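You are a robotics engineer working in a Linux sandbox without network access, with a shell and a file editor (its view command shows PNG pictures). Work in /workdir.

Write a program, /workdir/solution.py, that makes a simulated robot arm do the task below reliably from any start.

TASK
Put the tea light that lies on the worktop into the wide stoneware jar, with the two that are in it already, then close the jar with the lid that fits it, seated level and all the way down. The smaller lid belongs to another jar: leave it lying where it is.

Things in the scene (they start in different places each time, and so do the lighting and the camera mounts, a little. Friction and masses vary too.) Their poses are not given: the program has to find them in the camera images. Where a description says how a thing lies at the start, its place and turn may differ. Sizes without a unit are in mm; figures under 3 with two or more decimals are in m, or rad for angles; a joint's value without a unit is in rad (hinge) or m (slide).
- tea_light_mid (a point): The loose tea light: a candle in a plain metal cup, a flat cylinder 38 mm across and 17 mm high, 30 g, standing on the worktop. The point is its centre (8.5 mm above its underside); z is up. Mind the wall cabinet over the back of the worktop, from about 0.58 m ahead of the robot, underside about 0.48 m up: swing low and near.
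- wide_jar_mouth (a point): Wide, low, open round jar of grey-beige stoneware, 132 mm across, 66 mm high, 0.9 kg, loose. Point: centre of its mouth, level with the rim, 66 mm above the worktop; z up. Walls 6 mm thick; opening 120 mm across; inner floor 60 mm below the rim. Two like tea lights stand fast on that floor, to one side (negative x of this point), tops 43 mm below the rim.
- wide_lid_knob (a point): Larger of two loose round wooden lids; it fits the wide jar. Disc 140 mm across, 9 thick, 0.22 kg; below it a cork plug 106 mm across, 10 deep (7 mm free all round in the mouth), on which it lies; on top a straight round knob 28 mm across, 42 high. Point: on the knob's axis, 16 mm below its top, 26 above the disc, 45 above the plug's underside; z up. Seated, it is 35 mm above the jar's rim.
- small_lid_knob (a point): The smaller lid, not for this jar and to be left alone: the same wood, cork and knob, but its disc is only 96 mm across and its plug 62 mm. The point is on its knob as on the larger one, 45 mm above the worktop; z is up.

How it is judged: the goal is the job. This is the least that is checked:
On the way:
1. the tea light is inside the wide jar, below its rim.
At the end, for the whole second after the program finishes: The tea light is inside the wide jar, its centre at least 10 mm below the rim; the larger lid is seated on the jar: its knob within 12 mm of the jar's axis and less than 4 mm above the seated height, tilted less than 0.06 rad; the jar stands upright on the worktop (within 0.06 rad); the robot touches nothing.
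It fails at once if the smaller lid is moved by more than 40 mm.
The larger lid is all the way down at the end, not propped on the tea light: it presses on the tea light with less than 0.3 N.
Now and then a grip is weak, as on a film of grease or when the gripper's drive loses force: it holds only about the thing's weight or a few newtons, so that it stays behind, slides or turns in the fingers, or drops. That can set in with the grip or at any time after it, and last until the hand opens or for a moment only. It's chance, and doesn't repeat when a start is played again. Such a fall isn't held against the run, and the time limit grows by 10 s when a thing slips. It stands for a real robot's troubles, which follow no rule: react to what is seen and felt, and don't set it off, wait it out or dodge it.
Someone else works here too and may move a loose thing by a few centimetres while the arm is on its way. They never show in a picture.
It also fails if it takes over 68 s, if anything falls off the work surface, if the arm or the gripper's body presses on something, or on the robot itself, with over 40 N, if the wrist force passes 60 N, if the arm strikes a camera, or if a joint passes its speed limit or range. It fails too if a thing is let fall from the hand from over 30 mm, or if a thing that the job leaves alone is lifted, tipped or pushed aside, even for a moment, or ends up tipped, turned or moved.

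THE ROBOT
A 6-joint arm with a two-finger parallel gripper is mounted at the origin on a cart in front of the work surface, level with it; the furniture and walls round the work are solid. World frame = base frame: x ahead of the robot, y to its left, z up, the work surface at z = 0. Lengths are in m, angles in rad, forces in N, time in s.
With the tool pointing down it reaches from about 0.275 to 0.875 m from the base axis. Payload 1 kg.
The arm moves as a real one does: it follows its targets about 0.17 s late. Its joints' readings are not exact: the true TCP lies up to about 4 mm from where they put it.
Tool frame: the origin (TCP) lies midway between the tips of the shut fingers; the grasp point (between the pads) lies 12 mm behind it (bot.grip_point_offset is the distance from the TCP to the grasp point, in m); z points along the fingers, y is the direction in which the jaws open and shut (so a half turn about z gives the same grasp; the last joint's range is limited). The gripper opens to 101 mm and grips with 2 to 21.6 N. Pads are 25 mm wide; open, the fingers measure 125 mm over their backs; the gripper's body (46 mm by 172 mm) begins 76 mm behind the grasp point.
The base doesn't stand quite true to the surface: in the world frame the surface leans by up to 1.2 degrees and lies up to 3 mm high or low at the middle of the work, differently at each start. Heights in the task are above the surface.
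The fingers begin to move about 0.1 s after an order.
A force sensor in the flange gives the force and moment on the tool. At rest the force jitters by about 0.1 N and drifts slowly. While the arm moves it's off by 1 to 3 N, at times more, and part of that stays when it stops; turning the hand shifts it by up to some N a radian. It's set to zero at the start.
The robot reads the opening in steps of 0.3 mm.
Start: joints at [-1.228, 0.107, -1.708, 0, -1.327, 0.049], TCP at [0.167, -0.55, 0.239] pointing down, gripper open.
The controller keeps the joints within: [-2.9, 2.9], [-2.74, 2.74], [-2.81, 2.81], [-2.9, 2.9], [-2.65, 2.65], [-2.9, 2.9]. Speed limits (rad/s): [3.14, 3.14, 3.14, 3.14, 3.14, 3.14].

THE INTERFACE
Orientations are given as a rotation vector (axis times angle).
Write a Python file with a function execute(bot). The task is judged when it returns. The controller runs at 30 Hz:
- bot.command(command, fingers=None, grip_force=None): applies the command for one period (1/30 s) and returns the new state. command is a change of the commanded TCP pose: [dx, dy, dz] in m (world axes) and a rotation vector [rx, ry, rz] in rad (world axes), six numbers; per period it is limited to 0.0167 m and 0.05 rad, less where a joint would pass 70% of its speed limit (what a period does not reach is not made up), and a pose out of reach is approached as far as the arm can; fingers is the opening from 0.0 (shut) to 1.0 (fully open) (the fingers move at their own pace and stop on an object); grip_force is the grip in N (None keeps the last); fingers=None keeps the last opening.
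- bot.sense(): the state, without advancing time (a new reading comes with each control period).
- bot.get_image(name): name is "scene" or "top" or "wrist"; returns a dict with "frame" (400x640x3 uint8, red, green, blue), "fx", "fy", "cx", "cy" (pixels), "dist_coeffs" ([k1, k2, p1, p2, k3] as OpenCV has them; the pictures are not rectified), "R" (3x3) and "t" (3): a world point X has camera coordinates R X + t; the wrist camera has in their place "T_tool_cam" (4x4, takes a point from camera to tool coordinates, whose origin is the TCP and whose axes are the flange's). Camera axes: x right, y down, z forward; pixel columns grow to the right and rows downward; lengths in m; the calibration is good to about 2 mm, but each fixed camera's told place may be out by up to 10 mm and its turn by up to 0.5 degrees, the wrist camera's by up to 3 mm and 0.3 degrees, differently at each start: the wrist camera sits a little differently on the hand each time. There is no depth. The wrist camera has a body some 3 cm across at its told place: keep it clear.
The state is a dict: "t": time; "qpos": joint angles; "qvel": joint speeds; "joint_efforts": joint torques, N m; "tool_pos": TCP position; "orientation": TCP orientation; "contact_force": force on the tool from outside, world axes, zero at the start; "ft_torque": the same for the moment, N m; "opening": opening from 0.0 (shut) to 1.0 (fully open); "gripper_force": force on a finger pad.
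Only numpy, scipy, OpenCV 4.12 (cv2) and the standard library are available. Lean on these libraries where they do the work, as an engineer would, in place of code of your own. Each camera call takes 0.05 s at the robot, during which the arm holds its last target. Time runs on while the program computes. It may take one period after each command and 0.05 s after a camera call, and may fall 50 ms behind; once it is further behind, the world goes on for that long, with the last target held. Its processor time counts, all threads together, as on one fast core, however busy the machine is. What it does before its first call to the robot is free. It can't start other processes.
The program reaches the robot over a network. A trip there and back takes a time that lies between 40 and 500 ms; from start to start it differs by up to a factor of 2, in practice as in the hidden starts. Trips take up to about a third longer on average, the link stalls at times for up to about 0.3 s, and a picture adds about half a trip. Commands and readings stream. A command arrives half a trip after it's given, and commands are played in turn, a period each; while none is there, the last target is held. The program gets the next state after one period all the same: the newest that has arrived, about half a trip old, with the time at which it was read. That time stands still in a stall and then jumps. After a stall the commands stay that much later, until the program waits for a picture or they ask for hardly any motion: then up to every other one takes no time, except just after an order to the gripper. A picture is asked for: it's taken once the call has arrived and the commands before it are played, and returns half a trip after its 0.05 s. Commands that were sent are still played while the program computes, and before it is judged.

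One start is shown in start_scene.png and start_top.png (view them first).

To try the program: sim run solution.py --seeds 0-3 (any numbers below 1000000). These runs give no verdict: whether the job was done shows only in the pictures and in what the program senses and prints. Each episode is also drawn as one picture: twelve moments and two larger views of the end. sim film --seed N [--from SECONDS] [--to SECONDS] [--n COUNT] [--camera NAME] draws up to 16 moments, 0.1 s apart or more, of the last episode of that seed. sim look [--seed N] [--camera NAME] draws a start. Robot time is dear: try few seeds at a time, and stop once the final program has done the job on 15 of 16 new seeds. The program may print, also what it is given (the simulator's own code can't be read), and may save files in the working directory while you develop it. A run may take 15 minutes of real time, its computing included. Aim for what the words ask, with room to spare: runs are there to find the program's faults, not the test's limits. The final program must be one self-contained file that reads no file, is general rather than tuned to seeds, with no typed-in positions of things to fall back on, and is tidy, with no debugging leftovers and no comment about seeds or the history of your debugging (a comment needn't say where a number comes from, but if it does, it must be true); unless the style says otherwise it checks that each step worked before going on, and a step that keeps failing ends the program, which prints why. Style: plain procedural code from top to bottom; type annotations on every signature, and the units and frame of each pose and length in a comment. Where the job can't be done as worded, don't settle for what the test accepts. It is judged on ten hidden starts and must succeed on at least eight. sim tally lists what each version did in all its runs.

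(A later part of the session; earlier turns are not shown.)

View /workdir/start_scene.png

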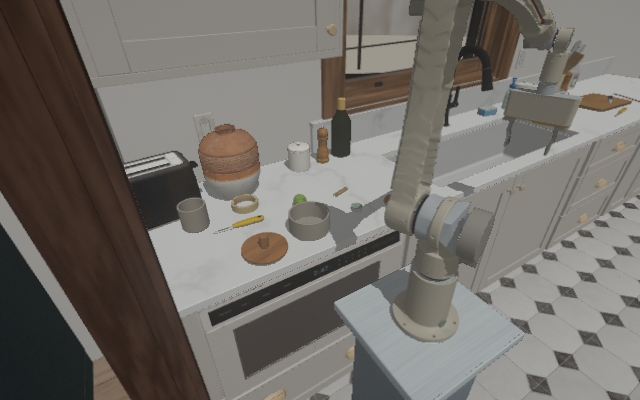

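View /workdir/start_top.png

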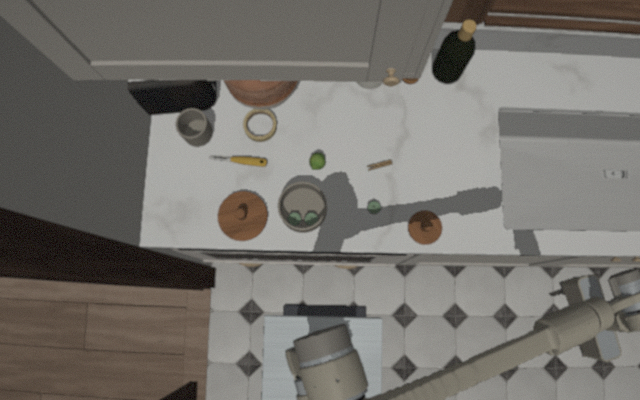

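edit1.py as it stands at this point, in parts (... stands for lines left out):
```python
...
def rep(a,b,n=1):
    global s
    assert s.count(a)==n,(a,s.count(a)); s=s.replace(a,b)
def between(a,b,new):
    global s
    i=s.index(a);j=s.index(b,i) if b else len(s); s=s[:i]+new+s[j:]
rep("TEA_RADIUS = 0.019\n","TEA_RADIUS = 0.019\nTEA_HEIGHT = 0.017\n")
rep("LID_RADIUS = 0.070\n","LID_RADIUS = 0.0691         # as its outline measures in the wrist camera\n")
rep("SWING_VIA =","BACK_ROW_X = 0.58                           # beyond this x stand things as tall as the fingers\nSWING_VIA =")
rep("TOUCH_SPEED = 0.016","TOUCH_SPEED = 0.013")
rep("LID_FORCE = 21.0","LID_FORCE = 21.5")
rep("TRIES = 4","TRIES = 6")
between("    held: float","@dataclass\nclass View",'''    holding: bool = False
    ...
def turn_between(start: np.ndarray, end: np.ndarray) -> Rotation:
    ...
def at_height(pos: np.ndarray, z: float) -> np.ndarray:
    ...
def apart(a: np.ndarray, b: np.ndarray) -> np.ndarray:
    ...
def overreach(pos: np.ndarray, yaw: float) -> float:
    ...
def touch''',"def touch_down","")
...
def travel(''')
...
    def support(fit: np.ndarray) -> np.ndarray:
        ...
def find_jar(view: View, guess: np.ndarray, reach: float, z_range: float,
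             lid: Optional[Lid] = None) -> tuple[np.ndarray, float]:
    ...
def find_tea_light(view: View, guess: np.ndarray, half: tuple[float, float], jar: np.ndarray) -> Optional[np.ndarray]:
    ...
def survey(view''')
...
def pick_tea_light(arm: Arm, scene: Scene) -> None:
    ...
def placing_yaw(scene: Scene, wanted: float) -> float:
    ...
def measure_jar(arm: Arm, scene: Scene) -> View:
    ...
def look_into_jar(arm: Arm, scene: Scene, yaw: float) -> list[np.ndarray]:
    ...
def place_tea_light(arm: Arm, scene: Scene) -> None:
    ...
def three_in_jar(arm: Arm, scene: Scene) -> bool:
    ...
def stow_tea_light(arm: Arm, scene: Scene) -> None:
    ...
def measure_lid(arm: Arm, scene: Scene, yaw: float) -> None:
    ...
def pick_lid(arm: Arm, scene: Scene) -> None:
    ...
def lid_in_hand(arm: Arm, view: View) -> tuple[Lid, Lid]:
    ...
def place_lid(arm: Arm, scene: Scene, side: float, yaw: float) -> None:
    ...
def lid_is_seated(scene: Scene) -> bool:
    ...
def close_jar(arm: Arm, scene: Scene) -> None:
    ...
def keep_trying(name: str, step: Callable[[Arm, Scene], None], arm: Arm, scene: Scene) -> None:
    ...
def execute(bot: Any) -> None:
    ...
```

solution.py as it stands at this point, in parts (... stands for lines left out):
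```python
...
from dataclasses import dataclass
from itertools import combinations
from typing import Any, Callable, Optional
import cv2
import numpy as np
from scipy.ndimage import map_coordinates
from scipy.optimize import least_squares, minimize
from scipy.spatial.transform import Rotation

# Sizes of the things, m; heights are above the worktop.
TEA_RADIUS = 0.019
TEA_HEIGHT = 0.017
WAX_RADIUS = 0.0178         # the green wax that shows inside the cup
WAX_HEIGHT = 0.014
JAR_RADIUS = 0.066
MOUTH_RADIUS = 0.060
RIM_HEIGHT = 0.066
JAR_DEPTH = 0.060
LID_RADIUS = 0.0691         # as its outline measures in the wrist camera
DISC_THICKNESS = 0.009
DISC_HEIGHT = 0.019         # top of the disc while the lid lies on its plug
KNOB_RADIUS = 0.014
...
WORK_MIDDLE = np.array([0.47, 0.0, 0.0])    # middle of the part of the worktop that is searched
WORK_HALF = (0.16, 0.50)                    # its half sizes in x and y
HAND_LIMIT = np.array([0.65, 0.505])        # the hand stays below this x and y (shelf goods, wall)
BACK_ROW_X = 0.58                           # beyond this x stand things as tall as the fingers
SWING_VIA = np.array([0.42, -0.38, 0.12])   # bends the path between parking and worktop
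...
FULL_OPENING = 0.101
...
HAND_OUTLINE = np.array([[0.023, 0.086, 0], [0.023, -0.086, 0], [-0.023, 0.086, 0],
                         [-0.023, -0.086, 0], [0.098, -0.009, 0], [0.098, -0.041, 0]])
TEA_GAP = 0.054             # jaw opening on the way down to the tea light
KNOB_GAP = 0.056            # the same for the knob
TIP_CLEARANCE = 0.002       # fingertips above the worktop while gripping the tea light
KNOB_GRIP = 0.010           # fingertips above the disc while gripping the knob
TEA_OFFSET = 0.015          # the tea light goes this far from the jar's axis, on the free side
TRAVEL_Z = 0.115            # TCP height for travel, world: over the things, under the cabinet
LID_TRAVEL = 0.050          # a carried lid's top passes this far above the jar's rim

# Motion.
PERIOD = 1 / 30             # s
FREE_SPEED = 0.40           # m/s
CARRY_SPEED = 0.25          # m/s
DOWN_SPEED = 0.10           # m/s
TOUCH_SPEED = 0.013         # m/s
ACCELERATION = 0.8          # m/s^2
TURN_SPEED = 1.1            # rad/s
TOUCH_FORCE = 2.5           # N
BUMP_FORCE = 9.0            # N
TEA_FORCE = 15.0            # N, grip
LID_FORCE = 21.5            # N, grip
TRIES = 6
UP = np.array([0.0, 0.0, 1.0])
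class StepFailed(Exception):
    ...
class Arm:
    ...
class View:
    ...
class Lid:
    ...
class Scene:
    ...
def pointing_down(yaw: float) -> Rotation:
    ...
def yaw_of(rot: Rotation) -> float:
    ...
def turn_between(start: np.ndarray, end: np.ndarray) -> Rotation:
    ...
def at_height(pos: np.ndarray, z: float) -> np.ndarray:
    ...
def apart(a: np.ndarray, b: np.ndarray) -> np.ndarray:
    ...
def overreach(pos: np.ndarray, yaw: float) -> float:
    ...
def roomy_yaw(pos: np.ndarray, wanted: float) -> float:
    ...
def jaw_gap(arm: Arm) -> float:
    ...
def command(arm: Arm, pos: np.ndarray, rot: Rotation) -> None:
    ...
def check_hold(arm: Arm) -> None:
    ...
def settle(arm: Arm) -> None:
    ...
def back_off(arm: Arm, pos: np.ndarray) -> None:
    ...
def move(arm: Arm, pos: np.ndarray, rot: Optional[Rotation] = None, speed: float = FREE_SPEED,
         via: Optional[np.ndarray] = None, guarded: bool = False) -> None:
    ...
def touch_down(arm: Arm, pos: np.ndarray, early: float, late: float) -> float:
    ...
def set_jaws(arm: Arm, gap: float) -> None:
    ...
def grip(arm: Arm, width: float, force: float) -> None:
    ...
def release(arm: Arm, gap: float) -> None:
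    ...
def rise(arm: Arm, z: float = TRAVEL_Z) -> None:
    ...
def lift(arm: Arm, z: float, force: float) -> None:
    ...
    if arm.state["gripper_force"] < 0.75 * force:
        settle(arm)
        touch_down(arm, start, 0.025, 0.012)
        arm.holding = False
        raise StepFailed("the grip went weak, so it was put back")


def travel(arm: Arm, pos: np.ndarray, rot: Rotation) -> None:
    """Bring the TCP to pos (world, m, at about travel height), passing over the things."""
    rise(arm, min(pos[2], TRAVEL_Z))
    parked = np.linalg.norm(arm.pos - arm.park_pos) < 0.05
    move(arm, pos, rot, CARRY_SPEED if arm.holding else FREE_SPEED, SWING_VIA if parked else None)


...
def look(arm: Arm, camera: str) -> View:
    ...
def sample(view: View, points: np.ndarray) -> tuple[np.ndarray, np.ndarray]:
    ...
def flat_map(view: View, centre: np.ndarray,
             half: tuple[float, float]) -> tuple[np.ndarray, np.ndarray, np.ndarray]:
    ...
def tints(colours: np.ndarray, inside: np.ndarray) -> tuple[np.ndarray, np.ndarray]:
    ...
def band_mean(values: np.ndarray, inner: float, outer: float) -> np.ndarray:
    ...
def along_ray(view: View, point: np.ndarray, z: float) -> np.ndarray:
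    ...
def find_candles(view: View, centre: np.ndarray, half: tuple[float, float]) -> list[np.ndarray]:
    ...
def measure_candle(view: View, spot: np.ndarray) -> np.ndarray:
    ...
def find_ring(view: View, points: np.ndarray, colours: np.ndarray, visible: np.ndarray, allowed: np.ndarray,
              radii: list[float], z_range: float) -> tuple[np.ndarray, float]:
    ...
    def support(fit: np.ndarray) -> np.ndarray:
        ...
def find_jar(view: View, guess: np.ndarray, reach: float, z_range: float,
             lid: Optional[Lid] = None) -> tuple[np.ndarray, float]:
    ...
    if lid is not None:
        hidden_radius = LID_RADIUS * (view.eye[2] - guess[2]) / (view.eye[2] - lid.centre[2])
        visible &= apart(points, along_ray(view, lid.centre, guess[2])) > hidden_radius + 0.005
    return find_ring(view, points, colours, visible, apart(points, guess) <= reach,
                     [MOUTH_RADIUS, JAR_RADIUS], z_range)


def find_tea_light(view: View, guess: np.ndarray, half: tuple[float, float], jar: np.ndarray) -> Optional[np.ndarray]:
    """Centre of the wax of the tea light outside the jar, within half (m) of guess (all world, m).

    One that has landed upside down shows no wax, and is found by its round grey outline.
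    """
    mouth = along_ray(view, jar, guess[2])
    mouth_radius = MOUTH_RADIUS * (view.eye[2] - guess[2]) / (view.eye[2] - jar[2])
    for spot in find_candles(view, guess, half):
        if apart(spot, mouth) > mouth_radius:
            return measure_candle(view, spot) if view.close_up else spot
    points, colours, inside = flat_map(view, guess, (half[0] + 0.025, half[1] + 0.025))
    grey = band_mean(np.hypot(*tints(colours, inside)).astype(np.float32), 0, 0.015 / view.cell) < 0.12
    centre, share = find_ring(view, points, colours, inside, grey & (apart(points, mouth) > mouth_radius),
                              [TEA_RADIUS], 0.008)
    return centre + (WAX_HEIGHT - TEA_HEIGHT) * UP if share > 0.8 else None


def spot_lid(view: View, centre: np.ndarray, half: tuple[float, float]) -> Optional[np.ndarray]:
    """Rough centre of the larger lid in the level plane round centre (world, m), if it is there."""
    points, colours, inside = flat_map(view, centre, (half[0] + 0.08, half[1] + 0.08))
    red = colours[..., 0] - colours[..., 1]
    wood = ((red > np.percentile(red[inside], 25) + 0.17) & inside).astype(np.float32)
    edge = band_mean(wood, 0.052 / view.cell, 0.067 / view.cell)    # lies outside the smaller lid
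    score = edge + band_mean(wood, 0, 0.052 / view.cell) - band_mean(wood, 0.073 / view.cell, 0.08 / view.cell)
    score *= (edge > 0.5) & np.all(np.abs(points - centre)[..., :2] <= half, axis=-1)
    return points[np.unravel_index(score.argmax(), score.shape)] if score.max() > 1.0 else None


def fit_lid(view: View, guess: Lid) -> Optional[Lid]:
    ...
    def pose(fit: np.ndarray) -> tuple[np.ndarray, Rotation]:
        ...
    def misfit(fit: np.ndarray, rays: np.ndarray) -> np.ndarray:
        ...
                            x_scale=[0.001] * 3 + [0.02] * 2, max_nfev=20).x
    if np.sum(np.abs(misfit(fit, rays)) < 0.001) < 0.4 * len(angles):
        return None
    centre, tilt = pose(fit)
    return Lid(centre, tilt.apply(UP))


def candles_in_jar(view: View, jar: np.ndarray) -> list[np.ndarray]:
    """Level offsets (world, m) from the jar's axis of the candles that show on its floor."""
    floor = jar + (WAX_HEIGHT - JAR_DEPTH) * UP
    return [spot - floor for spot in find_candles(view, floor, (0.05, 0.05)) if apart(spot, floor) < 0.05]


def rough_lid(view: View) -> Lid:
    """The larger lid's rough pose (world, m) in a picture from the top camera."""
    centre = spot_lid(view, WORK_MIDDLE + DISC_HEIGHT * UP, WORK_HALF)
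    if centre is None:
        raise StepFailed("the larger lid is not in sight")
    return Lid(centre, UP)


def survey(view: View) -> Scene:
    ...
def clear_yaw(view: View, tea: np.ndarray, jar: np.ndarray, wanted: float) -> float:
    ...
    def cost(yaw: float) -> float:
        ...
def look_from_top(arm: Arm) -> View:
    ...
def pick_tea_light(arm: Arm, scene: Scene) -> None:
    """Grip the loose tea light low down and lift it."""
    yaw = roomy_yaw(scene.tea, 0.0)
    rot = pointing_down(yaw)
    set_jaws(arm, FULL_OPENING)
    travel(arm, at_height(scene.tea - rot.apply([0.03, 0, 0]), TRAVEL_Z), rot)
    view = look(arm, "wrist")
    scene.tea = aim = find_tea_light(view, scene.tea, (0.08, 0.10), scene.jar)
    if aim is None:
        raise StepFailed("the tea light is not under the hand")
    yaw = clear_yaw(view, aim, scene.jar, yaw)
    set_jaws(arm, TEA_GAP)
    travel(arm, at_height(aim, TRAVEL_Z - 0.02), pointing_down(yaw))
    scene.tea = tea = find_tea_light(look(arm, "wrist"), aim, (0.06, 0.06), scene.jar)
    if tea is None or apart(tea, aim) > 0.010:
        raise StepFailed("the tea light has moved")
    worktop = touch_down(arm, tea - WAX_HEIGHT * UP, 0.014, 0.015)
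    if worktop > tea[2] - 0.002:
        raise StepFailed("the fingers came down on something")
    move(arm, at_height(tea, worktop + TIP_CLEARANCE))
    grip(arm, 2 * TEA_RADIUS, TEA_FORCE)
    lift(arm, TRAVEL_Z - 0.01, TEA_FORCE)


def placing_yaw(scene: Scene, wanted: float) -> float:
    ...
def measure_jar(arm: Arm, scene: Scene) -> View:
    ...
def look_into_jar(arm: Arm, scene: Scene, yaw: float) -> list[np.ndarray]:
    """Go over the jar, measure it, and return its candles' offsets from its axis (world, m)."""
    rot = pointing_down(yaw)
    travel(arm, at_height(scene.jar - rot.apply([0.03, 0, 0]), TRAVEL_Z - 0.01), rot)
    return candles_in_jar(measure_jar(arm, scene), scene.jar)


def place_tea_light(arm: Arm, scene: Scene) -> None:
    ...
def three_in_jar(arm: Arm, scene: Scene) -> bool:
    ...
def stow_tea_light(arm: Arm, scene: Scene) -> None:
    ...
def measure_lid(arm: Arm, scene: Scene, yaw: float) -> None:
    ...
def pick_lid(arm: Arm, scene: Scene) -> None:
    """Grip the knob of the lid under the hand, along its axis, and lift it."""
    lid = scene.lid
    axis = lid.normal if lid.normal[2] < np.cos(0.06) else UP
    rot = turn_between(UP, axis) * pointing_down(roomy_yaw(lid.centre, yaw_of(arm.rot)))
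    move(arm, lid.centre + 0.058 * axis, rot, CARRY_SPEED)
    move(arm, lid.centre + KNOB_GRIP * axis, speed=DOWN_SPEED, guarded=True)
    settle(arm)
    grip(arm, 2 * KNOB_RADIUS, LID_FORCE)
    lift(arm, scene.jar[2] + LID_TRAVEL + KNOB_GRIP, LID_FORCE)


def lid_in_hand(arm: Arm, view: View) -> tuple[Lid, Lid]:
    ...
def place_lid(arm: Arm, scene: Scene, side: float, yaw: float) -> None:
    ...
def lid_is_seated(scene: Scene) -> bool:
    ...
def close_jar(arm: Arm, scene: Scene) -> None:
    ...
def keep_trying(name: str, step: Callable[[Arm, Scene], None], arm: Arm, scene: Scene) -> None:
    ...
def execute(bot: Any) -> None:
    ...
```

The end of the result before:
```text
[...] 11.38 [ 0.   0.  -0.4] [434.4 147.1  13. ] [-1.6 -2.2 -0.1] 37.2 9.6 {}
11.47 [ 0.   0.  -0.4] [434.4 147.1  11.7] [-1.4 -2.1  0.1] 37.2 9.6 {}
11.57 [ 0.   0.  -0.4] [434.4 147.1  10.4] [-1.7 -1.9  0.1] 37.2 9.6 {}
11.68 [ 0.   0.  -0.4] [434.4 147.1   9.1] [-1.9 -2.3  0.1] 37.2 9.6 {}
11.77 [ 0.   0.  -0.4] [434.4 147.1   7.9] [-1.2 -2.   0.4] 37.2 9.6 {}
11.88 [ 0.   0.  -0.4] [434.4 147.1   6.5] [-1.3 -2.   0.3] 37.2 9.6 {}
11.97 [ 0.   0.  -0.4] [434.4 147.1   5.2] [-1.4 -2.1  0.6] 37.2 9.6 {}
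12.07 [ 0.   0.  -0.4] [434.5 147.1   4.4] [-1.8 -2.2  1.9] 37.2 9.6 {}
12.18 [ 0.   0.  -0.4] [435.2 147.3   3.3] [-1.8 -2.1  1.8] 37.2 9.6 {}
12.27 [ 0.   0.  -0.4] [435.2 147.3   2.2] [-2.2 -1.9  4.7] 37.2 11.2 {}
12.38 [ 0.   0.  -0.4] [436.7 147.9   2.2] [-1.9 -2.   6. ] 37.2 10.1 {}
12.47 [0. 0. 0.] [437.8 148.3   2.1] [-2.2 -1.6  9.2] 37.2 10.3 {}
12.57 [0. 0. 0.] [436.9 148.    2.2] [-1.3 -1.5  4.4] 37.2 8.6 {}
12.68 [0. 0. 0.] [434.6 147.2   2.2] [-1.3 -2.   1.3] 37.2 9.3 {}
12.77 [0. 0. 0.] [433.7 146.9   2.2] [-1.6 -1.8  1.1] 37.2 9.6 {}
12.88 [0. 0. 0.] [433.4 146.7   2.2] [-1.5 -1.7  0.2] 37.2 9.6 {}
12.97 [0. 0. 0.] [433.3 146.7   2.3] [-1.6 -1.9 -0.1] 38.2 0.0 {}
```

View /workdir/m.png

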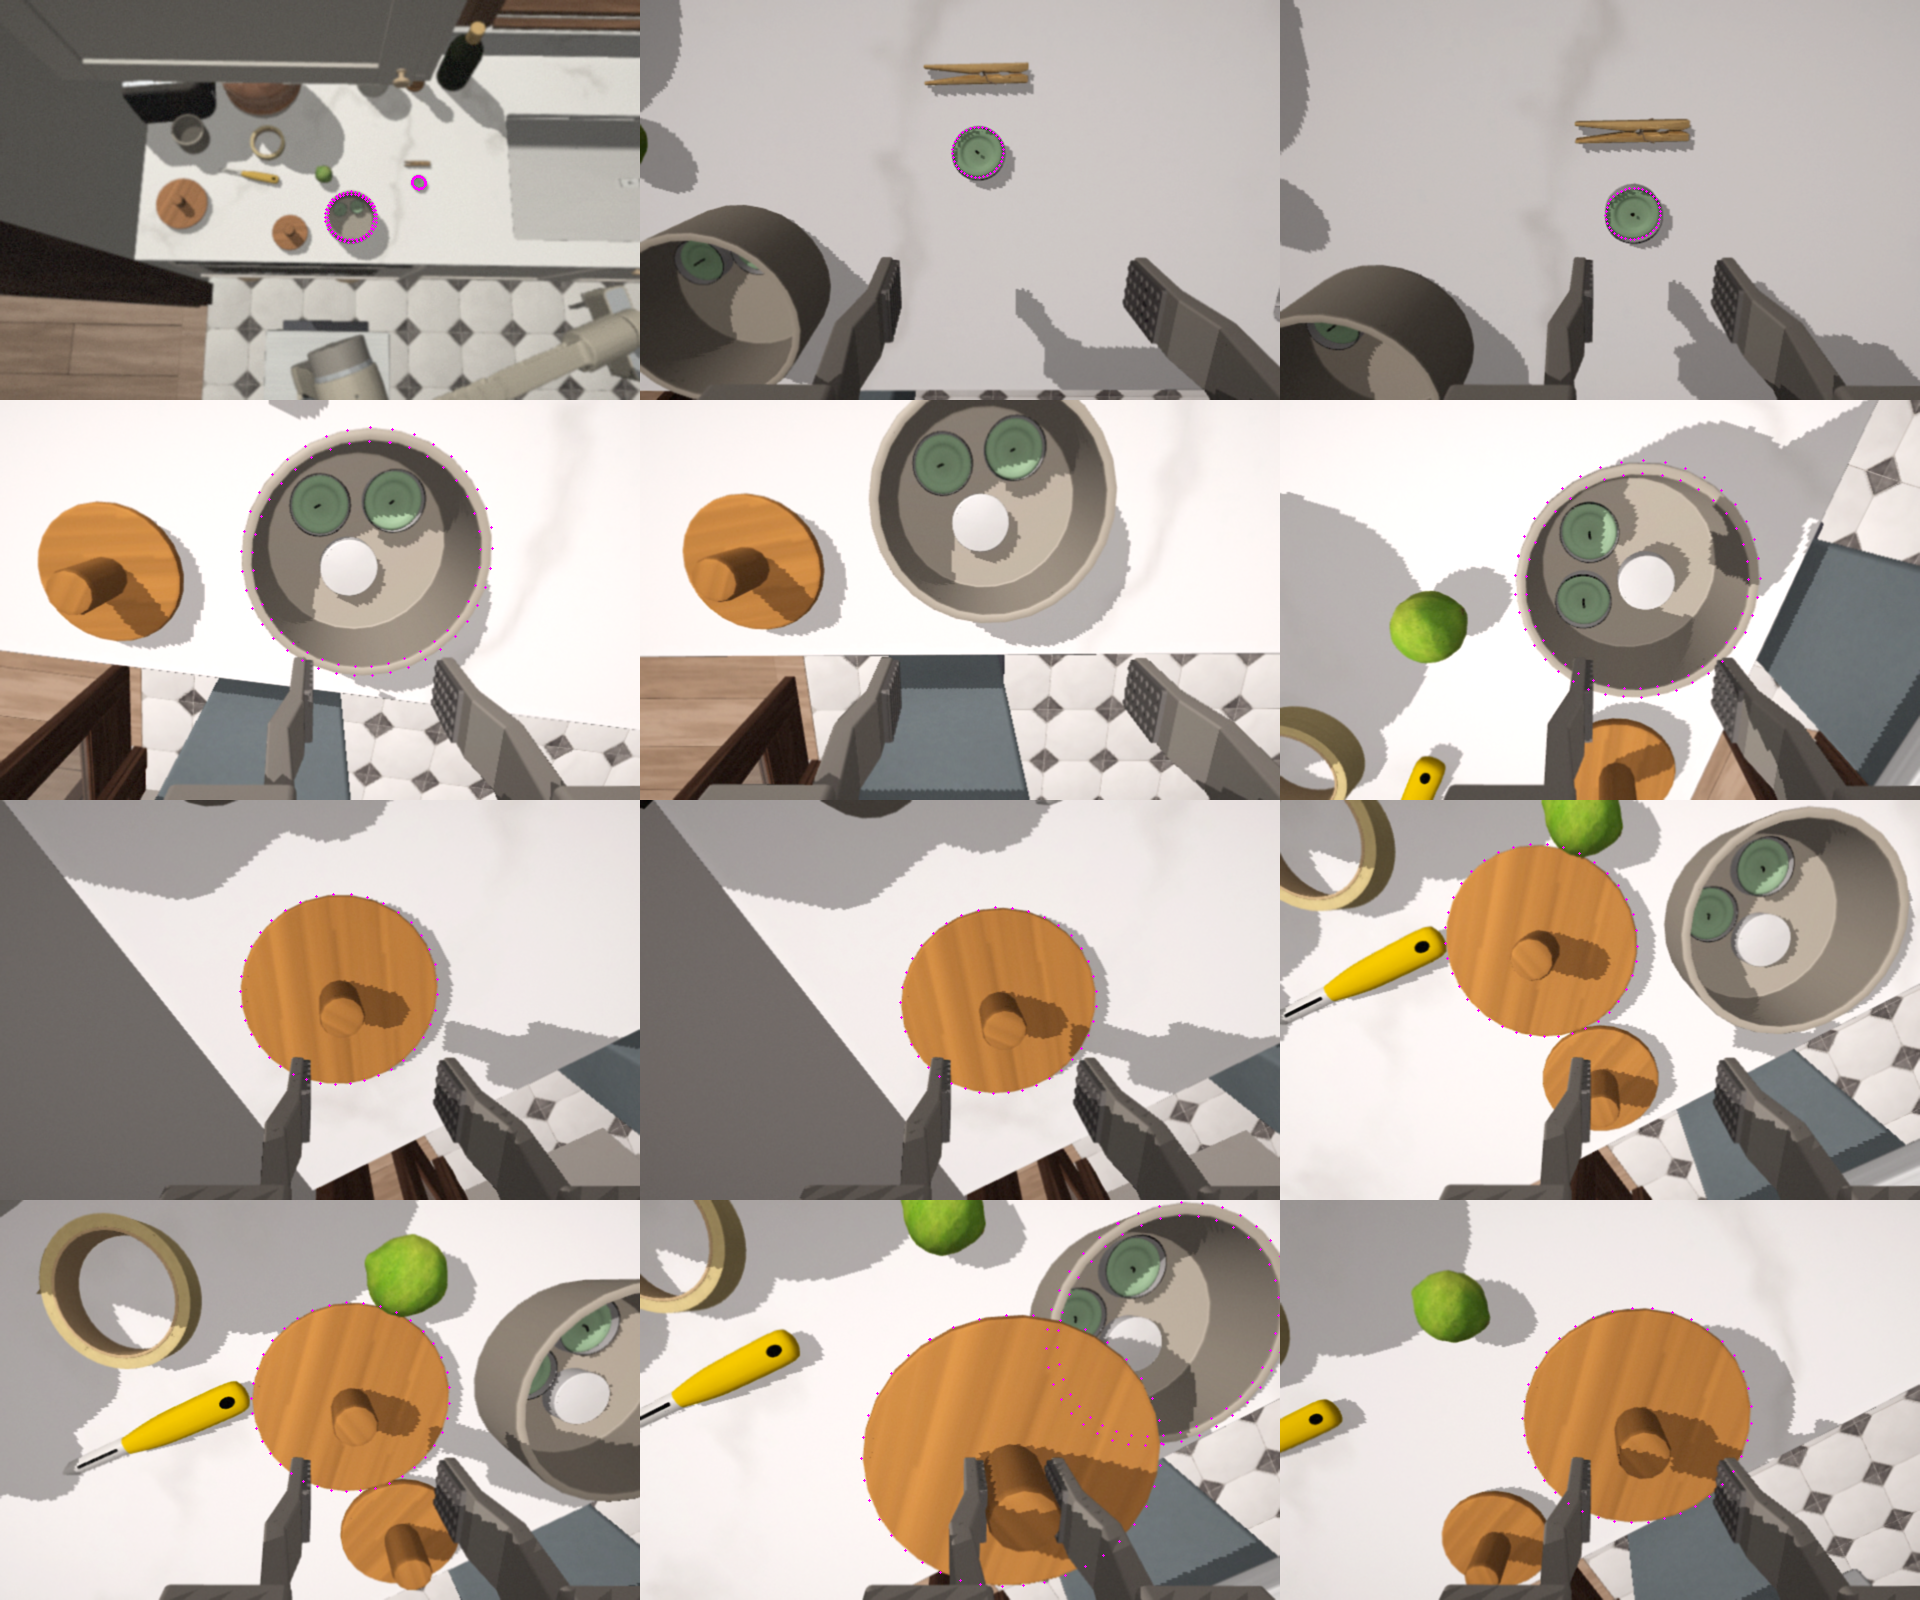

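```bash
cd /workdir; cat > a4.py <<'E'
import pickle,glob,numpy as np,solution as S,cv2,re
np.set_printoptions(precision=1,suppress=True,linewidth=150)
def V(d):
    d=dict(d);d['log_rgb']=d['log_rgb'].astype('f4');d.setdefault('close_up',d['cell']<.0015);return S.View(**d)
def ring(v,g,half=.03,zr=.012):
    p,c,i=S.flat_map(v,g,(half+.025,half+.025));grey=S.band_mean(np.hypot(*S.tints(c,i)).astype('f4'),0,15)<.12
    return S.find_ring(v,p,c,i,(S.apart(p,g)<half)&(grey if half>.02 else True),[.019],zr)
if __name__=='__main__':
  for f in sorted(glob.glob('d/run_*')):
    rec,log=pickle.load(open(f,'rb'))
    for n,a,r in rec:
        if n in('find_tea_light','measure_candle') and a[0]['cell']<.0015 and r!='None':
            v=V(a[0]);x=np.array(eval(r))/1000;x=S.measure_candle(v,S.along_ray(v,x,.014));c,sh=ring(v,S.along_ray(v,x,.017),.006)
            print(f[6:12],x*1000,c*1000-[0,0,3],round(sh,2))
  for f in ('d/keep_flip.pkl','d/keep_17.pkl'):
    rec,log=pickle.load(open(f,'rb'))
    for n,a,r in rec:
        if n=='candles_in_jar':
            v=V(a[0]);g=a[1]+[0,0,-.043];c,sh=ring(v,g,.045,.004);print(r,(c-g)*1000,sh)
E
python3 a4.py
```

```text
345745 [503.9 223.6  13.5] [504.3 223.7  17.9] 1.0
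345745 [504.4 223.5  12.7] [507.1 224.2  21.4] 0.98
345745 [502.6 225.6  12.4] [503.8 226.2  20.4] 1.0
345745 [502.7 225.3  11.4] [505.7 226.3  21. ] 0.96
3873b3 [516.8 253.4  11.7] [519.7 253.7  21.5] 0.97
3873b3 [516.8 253.7  11.5] [516.3 256.6  18.5] 1.0
58ac05 [433.9 147.4  14.8] [435.2 148.3  23.1] 1.0
58ac05 [434.2 147.4  16.3] [437.9 148.4  26. ] 0.98
58ac05 [433.1 146.9  15.4] [434.8 147.7  23.9] 1.0
58ac05 [433.4 147.   16.6] [429.  146.    9.9] 1.0
58ac05 [ 377.9 -175.    11.1] [ 379.3 -175.9   18.3] 1.0
58ac05 [ 379.3 -177.6   19.2] [ 380.  -179.4   20.1] 0.9
58ac05 [ 378.1 -174.2   10.9] [ 379.5 -173.6   18.5] 1.0
58ac05 [ 379.  -176.9   17.3] [ 380.2 -179.    20.6] 0.91
6f8735 [ 423.8 -248.8   11.5] [ 425.9 -247.4   18.1] 1.0
6f8735 [ 424.5 -248.3   11.8] [ 425.6 -247.    16.5] 1.0
75bc0b [ 470.5 -238.7   13.2] [ 470.5 -238.5   16.7] 1.0
75bc0b [ 471.6 -239.    13.6] [ 472.1 -238.7    7.2] 1.0
a02cb3 [ 545.8 -241.7   12.9] [ 545.9 -241.8   18.4] 1.0
a02cb3 [ 546.4 -242.1   12.4] [ 548.  -241.8   18.9] 1.0
d3274f [512.1 377.5  18.4] [513.2 377.9  25. ] 1.0
d3274f [512.2 377.2  17.6] [511.1 377.    6. ] 1.0
dac4b1 [ 521.8 -109.4   13.2] [ 522.5 -108.9   19.4] 1.0
dac4b1 [ 522.6 -109.6   14. ] [ 526.4 -108.1   24.2] 1.0
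dac4b1 [ 451.9 -275.4   21. ] [ 451.  -276.4   20.4] 0.89
dac4b1 [ 452.  -276.8   12.4] [ 452.1 -273.3   18.9] 0.99
([24.0, 29.0, 0.0], [34.0, -17.0, 0.0]) [-12.6   3.4  -4. ] 1.0
([34.0, -17.0, 0.0], [24.0, 28.0, 0.0]) [-12.9   4.3  -4. ] 1.0
([-5.0, 38.0, 0.0], [-37.0, 4.0, 0.0]) [-25.7 -30.5  -4. ] 0.38333333333333336
([-5.0, 37.0, 0.0], [-36.0, 4.0, 0.0]) [-22.6 -31.2  -4. ] 0.37777777777777777
([8.0, -9.0, 0.0], [-37.0, 5.0, 0.0], [-5.0, 38.0, 0.0]) [-18.9 -30.9   1.7] 0.4722222222222222
```

```bash
cd /workdir; cat > edit2.py <<'E'
exec(open('edit1.py').read().split('rep("TEA_RADIUS')[0])
between("def lift(","def travel(",'''def take(arm: Arm, width: float, force: float, z: float, slide: float) -> None:
    """Grip the thing between the jaws (width in m, force in N) and lift it to TCP height z (world, m).

    If the pad force has faded on the way up, the thing is set back and gripped afresh;
    slide is how far (m) it may then hang lower in the fingers.
    """
    start = arm.pos
    for _ in range(TRIES):
        grip(arm, width, force)
        move(arm, at_height(start, z), speed=CARRY_SPEED)
        if arm.state["gripper_force"] > 0.75 * force:
            return
        print(f"{arm.state['t']:.1f} s: the grip is weak, setting the thing back to grip it again")
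        settle(arm)
        touch_down(arm, start, slide, 0.012)
        release(arm, width + 0.012)
        move(arm, start, speed=DOWN_SPEED)
    raise StepFailed("the grip stays weak")


''')
rep('''    grip(arm, 2 * TEA_RADIUS, TEA_FORCE)
    lift(arm, TRAVEL_Z - 0.01, TEA_FORCE)''','''    take(arm, 2 * TEA_RADIUS, TEA_FORCE, CARRY_Z, 0.010)''')
rep('''    grip(arm, 2 * KNOB_RADIUS, LID_FORCE)
    lift(arm, scene.jar[2] + LID_TRAVEL + KNOB_GRIP, LID_FORCE)''','''    take(arm, 2 * KNOB_RADIUS, LID_FORCE, scene.jar[2] + LID_TRAVEL + KNOB_GRIP, 0.022)''')
s=s.replace("TRAVEL_Z - 0.01","CARRY_Z").replace("TRAVEL_Z - 0.02","CARRY_Z")
rep("LID_TRAVEL =","CARRY_Z = 0.105             # the same with the tea light in the hand, or just over it\nLID_TRAVEL =")
between("def find_tea_light","def spot_lid",'''def find_upturned(view: View, centre: np.ndarray, half: tuple[float, float]) -> list[np.ndarray]:
    """A tea light lying upside down in the level plane round centre (world, m), as a list of one or none.

    It shows no wax, only a round grey outline.
    """
    points, colours, inside = flat_map(view, centre, (half[0] + 0.025, half[1] + 0.025))
    grey = band_mean(np.hypot(*tints(colours, inside)).astype(np.float32), 0, 0.015 / view.cell) < 0.12
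    spot, share = find_ring(view, points, colours, inside, grey, [TEA_RADIUS], 0.004)
    return [along_ray(view, spot, centre[2])] if share > 0.75 else []


def find_tea_light(view: View, guess: np.ndarray, half: tuple[float, float],
                   jar: np.ndarray) -> Optional[np.ndarray]:
    """Centre of the wax of the tea light outside the jar, within half (m) of guess (all world, m)."""
    mouth = along_ray(view, jar, guess[2])
    mouth_radius = MOUTH_RADIUS * (view.eye[2] - guess[2]) / (view.eye[2] - jar[2])
    for spot in find_candles(view, guess, half):
        if apart(spot, mouth) > mouth_radius:
            return measure_candle(view, spot) if view.close_up else spot
    return next((spot for spot in find_upturned(view, guess, half) if apart(spot, mouth) > mouth_radius), None)


''')
rep("TEA_HEIGHT = 0.017\n","")
between("def candles_in_jar","def rough_lid",'''def candles_in_jar(view: View, jar: np.ndarray) -> list[np.ndarray]:
    """Level offsets (world, m) from the jar's axis of the tea lights that show on its floor."""
    floor = jar + (WAX_HEIGHT - JAR_DEPTH) * UP
    spots = find_candles(view, floor, (0.05, 0.05))
    spots += [cup for cup in find_upturned(view, floor, (0.045, 0.045))
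              if all(apart(cup, spot) > 0.025 for spot in spots)]
    return [spot - floor for spot in spots if apart(spot, floor) < 0.05]


''')
open('solution.py','w').write(s)
E
python3 edit2.py; python3 - <<'E'
import sys;sys.path.insert(0,'/workdir')
from a4 import *
for f in sorted(glob.glob('/workdir/d/run_*'))+['/workdir/d/keep_flip.pkl']:
    rec,log=pickle.load(open(f,'rb'))
    print(f[-10:],[len(S.candles_in_jar(V(a[0]),a[1])) for n,a,r in rec if n=='candles_in_jar'])
E
cat > inj2.py <<'E'

_pl=place_lid;_pt=place_tea_light;_D=set()
def place_lid(arm,scene,side,yaw):
    if 'l' not in _D: _D.add('l'); scene.jar=scene.jar+np.array(_SH)*[1,side,1]
    _pl(arm,scene,side,yaw)
def place_tea_light(arm,scene):
    if 't' not in _D: _D.add('t'); scene.jar=scene.jar+np.array(_SH)
    _pt(arm,scene)
E
(cat solution.py wrap.py inj2.py; echo "_SH=[0.03,0.033,0]") > devi.py; sim run devi.py --seeds 41;(cat solution.py wrap.py inj2.py; echo "_SH=[-0.02,-0.04,0]") > devi.py; sim run devi.py --seeds 33
```

```text
345745.pkl [2, 3]
3873b3.pkl []
58ac05.pkl [2, 2, 3]
6f8735.pkl [2, 3]
75bc0b.pkl [2, 3]
a02cb3.pkl [3, 3]
d3274f.pkl []
dac4b1.pkl [2, 2, 3]
p_flip.pkl [3, 3]
seed 41: ran (33.57 s, 1.39 s of it while the program computed)
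  peaks (forces smoothed over 0.04 s; joint_speed as a share of its limit): {'wrist_N': 7.41, 'joint_speed': 0.45}; upsets: ['tea_light was moved 15 mm at 1.3 s']
  printed:
    id a84db7
      [0.0] find_jar ([517.3, -141.0, 68.0], 0.9500) 
      [0.0] find_tea_light [504.0, -366.0, 14.0] 
      [0.0] survey ([504.0, -366.0, 14.0], [517.3, -141.0, 68.0], [-511.7, 859.1, 0.0], Lid([422.0, 338.0, 19.0], [0.0, 0.0, 1000.0])) 
      [2.9] find_tea_light [511.7, -377.3, 24.4] 
      [2.9] clear_yaw 0.6000 
      [4.6] find_tea_light [511.1, -377.2, 22.7] 
      [7.3] touch_down 0.0087 aim [511.1, -377.2, 8.7]
      [7.9] grip None (0.0368, 15.0)
      [11.0] find_jar ([525.1, -145.5, 70.4], 0.7833) 
      [11.0] candles_in_jar ([35.0, -14.0, 0.0], [-4.0, -37.0, 0.0]) 
      [12.3] find_jar ([525.3, -145.8, 70.5], 0.7222) 
      [15.8] touch_down 0.0104 aim [517.5, -133.0, 12.5]
      [17.4] find_jar ([524.8, -145.2, 69.9], 0.8667) 
      [17.4] candles_in_jar ([-7.0, 12.0, 0.0], [-5.0, -37.0, 0.0], [35.0, -13.0, 0.0]) 
    17.5 s, tea light into the jar: done
      [20.2] fit_lid Lid([429.8, 334.7, 13.6], [20.0, 17.6, 999.6]) 
      [22.5] grip None (0.0274, 21.4)
      [25.7] fit_lid Lid([554.3, -72.7, 120.3], [15.0, 16.2, 999.8]) 
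      [25.7] lid_in_hand (Lid([554.3, -72.7, 120.3], [15.0, 16.2, 999.8]), Lid([0.1, 0.3, 9.5], [-4.2, -20.9, -999.8])) 
      [25.7] find_jar ([525.6, -145.6, 71.3], 0.5389) 
    25.8 s, lid onto the jar: the jar has moved
      [26.9] fit_lid Lid([525.8, -41.1, 120.3], [9.6, 18.5, 999.8]) 
      [26.9] lid_in_hand (Lid([525.8, -41.1, 120.3], [9.6, 18.5, 999.8]), Lid([0.1, 0.3, 9.6], [-0.7, -21.4, -999.8])) 
      [26.9] find_jar ([525.0, -145.9, 69.9], 0.4944) 
      [30.5] touch_down 0.0891 aim [525.1, -145.7, 88.5]
      [31.9] fit_lid Lid([524.4, -145.8, 78.8], [21.4, 10.1, 999.7]) 
    32.0 s, lid onto the jar: done
seed 41 drawn, picture: /workdir/pics/film_22_41.png
1 run
seed 33: ran (31.07 s, 1.47 s of it while the program computed)
  peaks (forces smoothed over 0.04 s; joint_speed as a share of its limit): {'wrist_N': 7.8, 'joint_speed': 0.39}; upsets: ['tea_light was moved 18 mm at 1.6 s']
  printed:
    id 75bc0b
      [0.0] find_jar ([477.3, -110.7, 68.0], 0.9778) 
      [0.0] find_tea_light [450.0, -246.0, 14.0] 
      [0.0] survey ([450.0, -246.0, 14.0], [477.3, -110.7, 68.0], [129.1, -991.6, 0.0], Lid([488.0, 86.0, 19.0], [0.0, 0.0, 1000.0])) 
      [2.9] find_tea_light [470.3, -238.7, 12.6] 
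      [2.9] clear_yaw 0.0000 
      [4.0] find_tea_light [471.0, -239.1, 12.1] 
      [6.9] touch_down -0.0007 aim [471.0, -239.1, -1.9]
      [7.5] grip None (0.0372, 15.0)
      [10.4] find_jar ([480.3, -113.3, 62.0], 0.8056) 
      [10.4] candles_in_jar ([14.0, 33.0, 0.0], [-24.0, 12.0, 0.0]) 
      [11.6] find_jar ([480.8, -113.5, 62.1], 0.8444) 
      [14.8] touch_down 0.0060 aim [484.0, -128.2, 4.1]
      [16.7] find_jar ([481.0, -113.6, 62.1], 0.8833) 
      [16.7] candles_in_jar ([14.0, 33.0, 0.0], [2.0, -15.0, 0.0], [-31.0, 20.0, 0.0]) 
    16.9 s, tea light into the jar: done
      [19.1] fit_lid Lid([487.8, 85.1, 13.6], [32.3, 5.5, 999.5]) 
      [21.4] grip None (0.0277, 21.5)
      [23.1] fit_lid Lid([461.2, 31.9, 112.1], [24.8, -3.8, 999.7]) 
      [23.1] lid_in_hand (Lid([461.2, 31.9, 112.1], [24.8, -3.8, 999.7]), Lid([-0.1, -0.1, 10.1], [22.8, -9.6, -999.7])) 
      [23.1] find_jar ([483.3, -112.5, 62.5], 0.3556) 
    23.2 s, lid onto the jar: the jar has moved
      [24.2] fit_lid Lid([483.1, -7.2, 112.0], [25.5, -7.8, 999.6]) 
      [24.2] lid_in_hand (Lid([483.1, -7.2, 112.0], [25.5, -7.8, 999.6]), Lid([-0.1, -0.0, 10.1], [25.2, -6.2, -999.7])) 
      [24.2] find_jar ([483.1, -111.6, 63.4], 0.5111) 
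      [27.9] touch_down 0.0810 aim [483.2, -111.5, 81.2]
      [29.4] fit_lid Lid([482.6, -111.2, 70.7], [30.8, -1.2, 999.5]) 
    29.6 s, lid onto the jar: done
seed 33 drawn, picture: /workdir/pics/film_23_33.png
1 run
```

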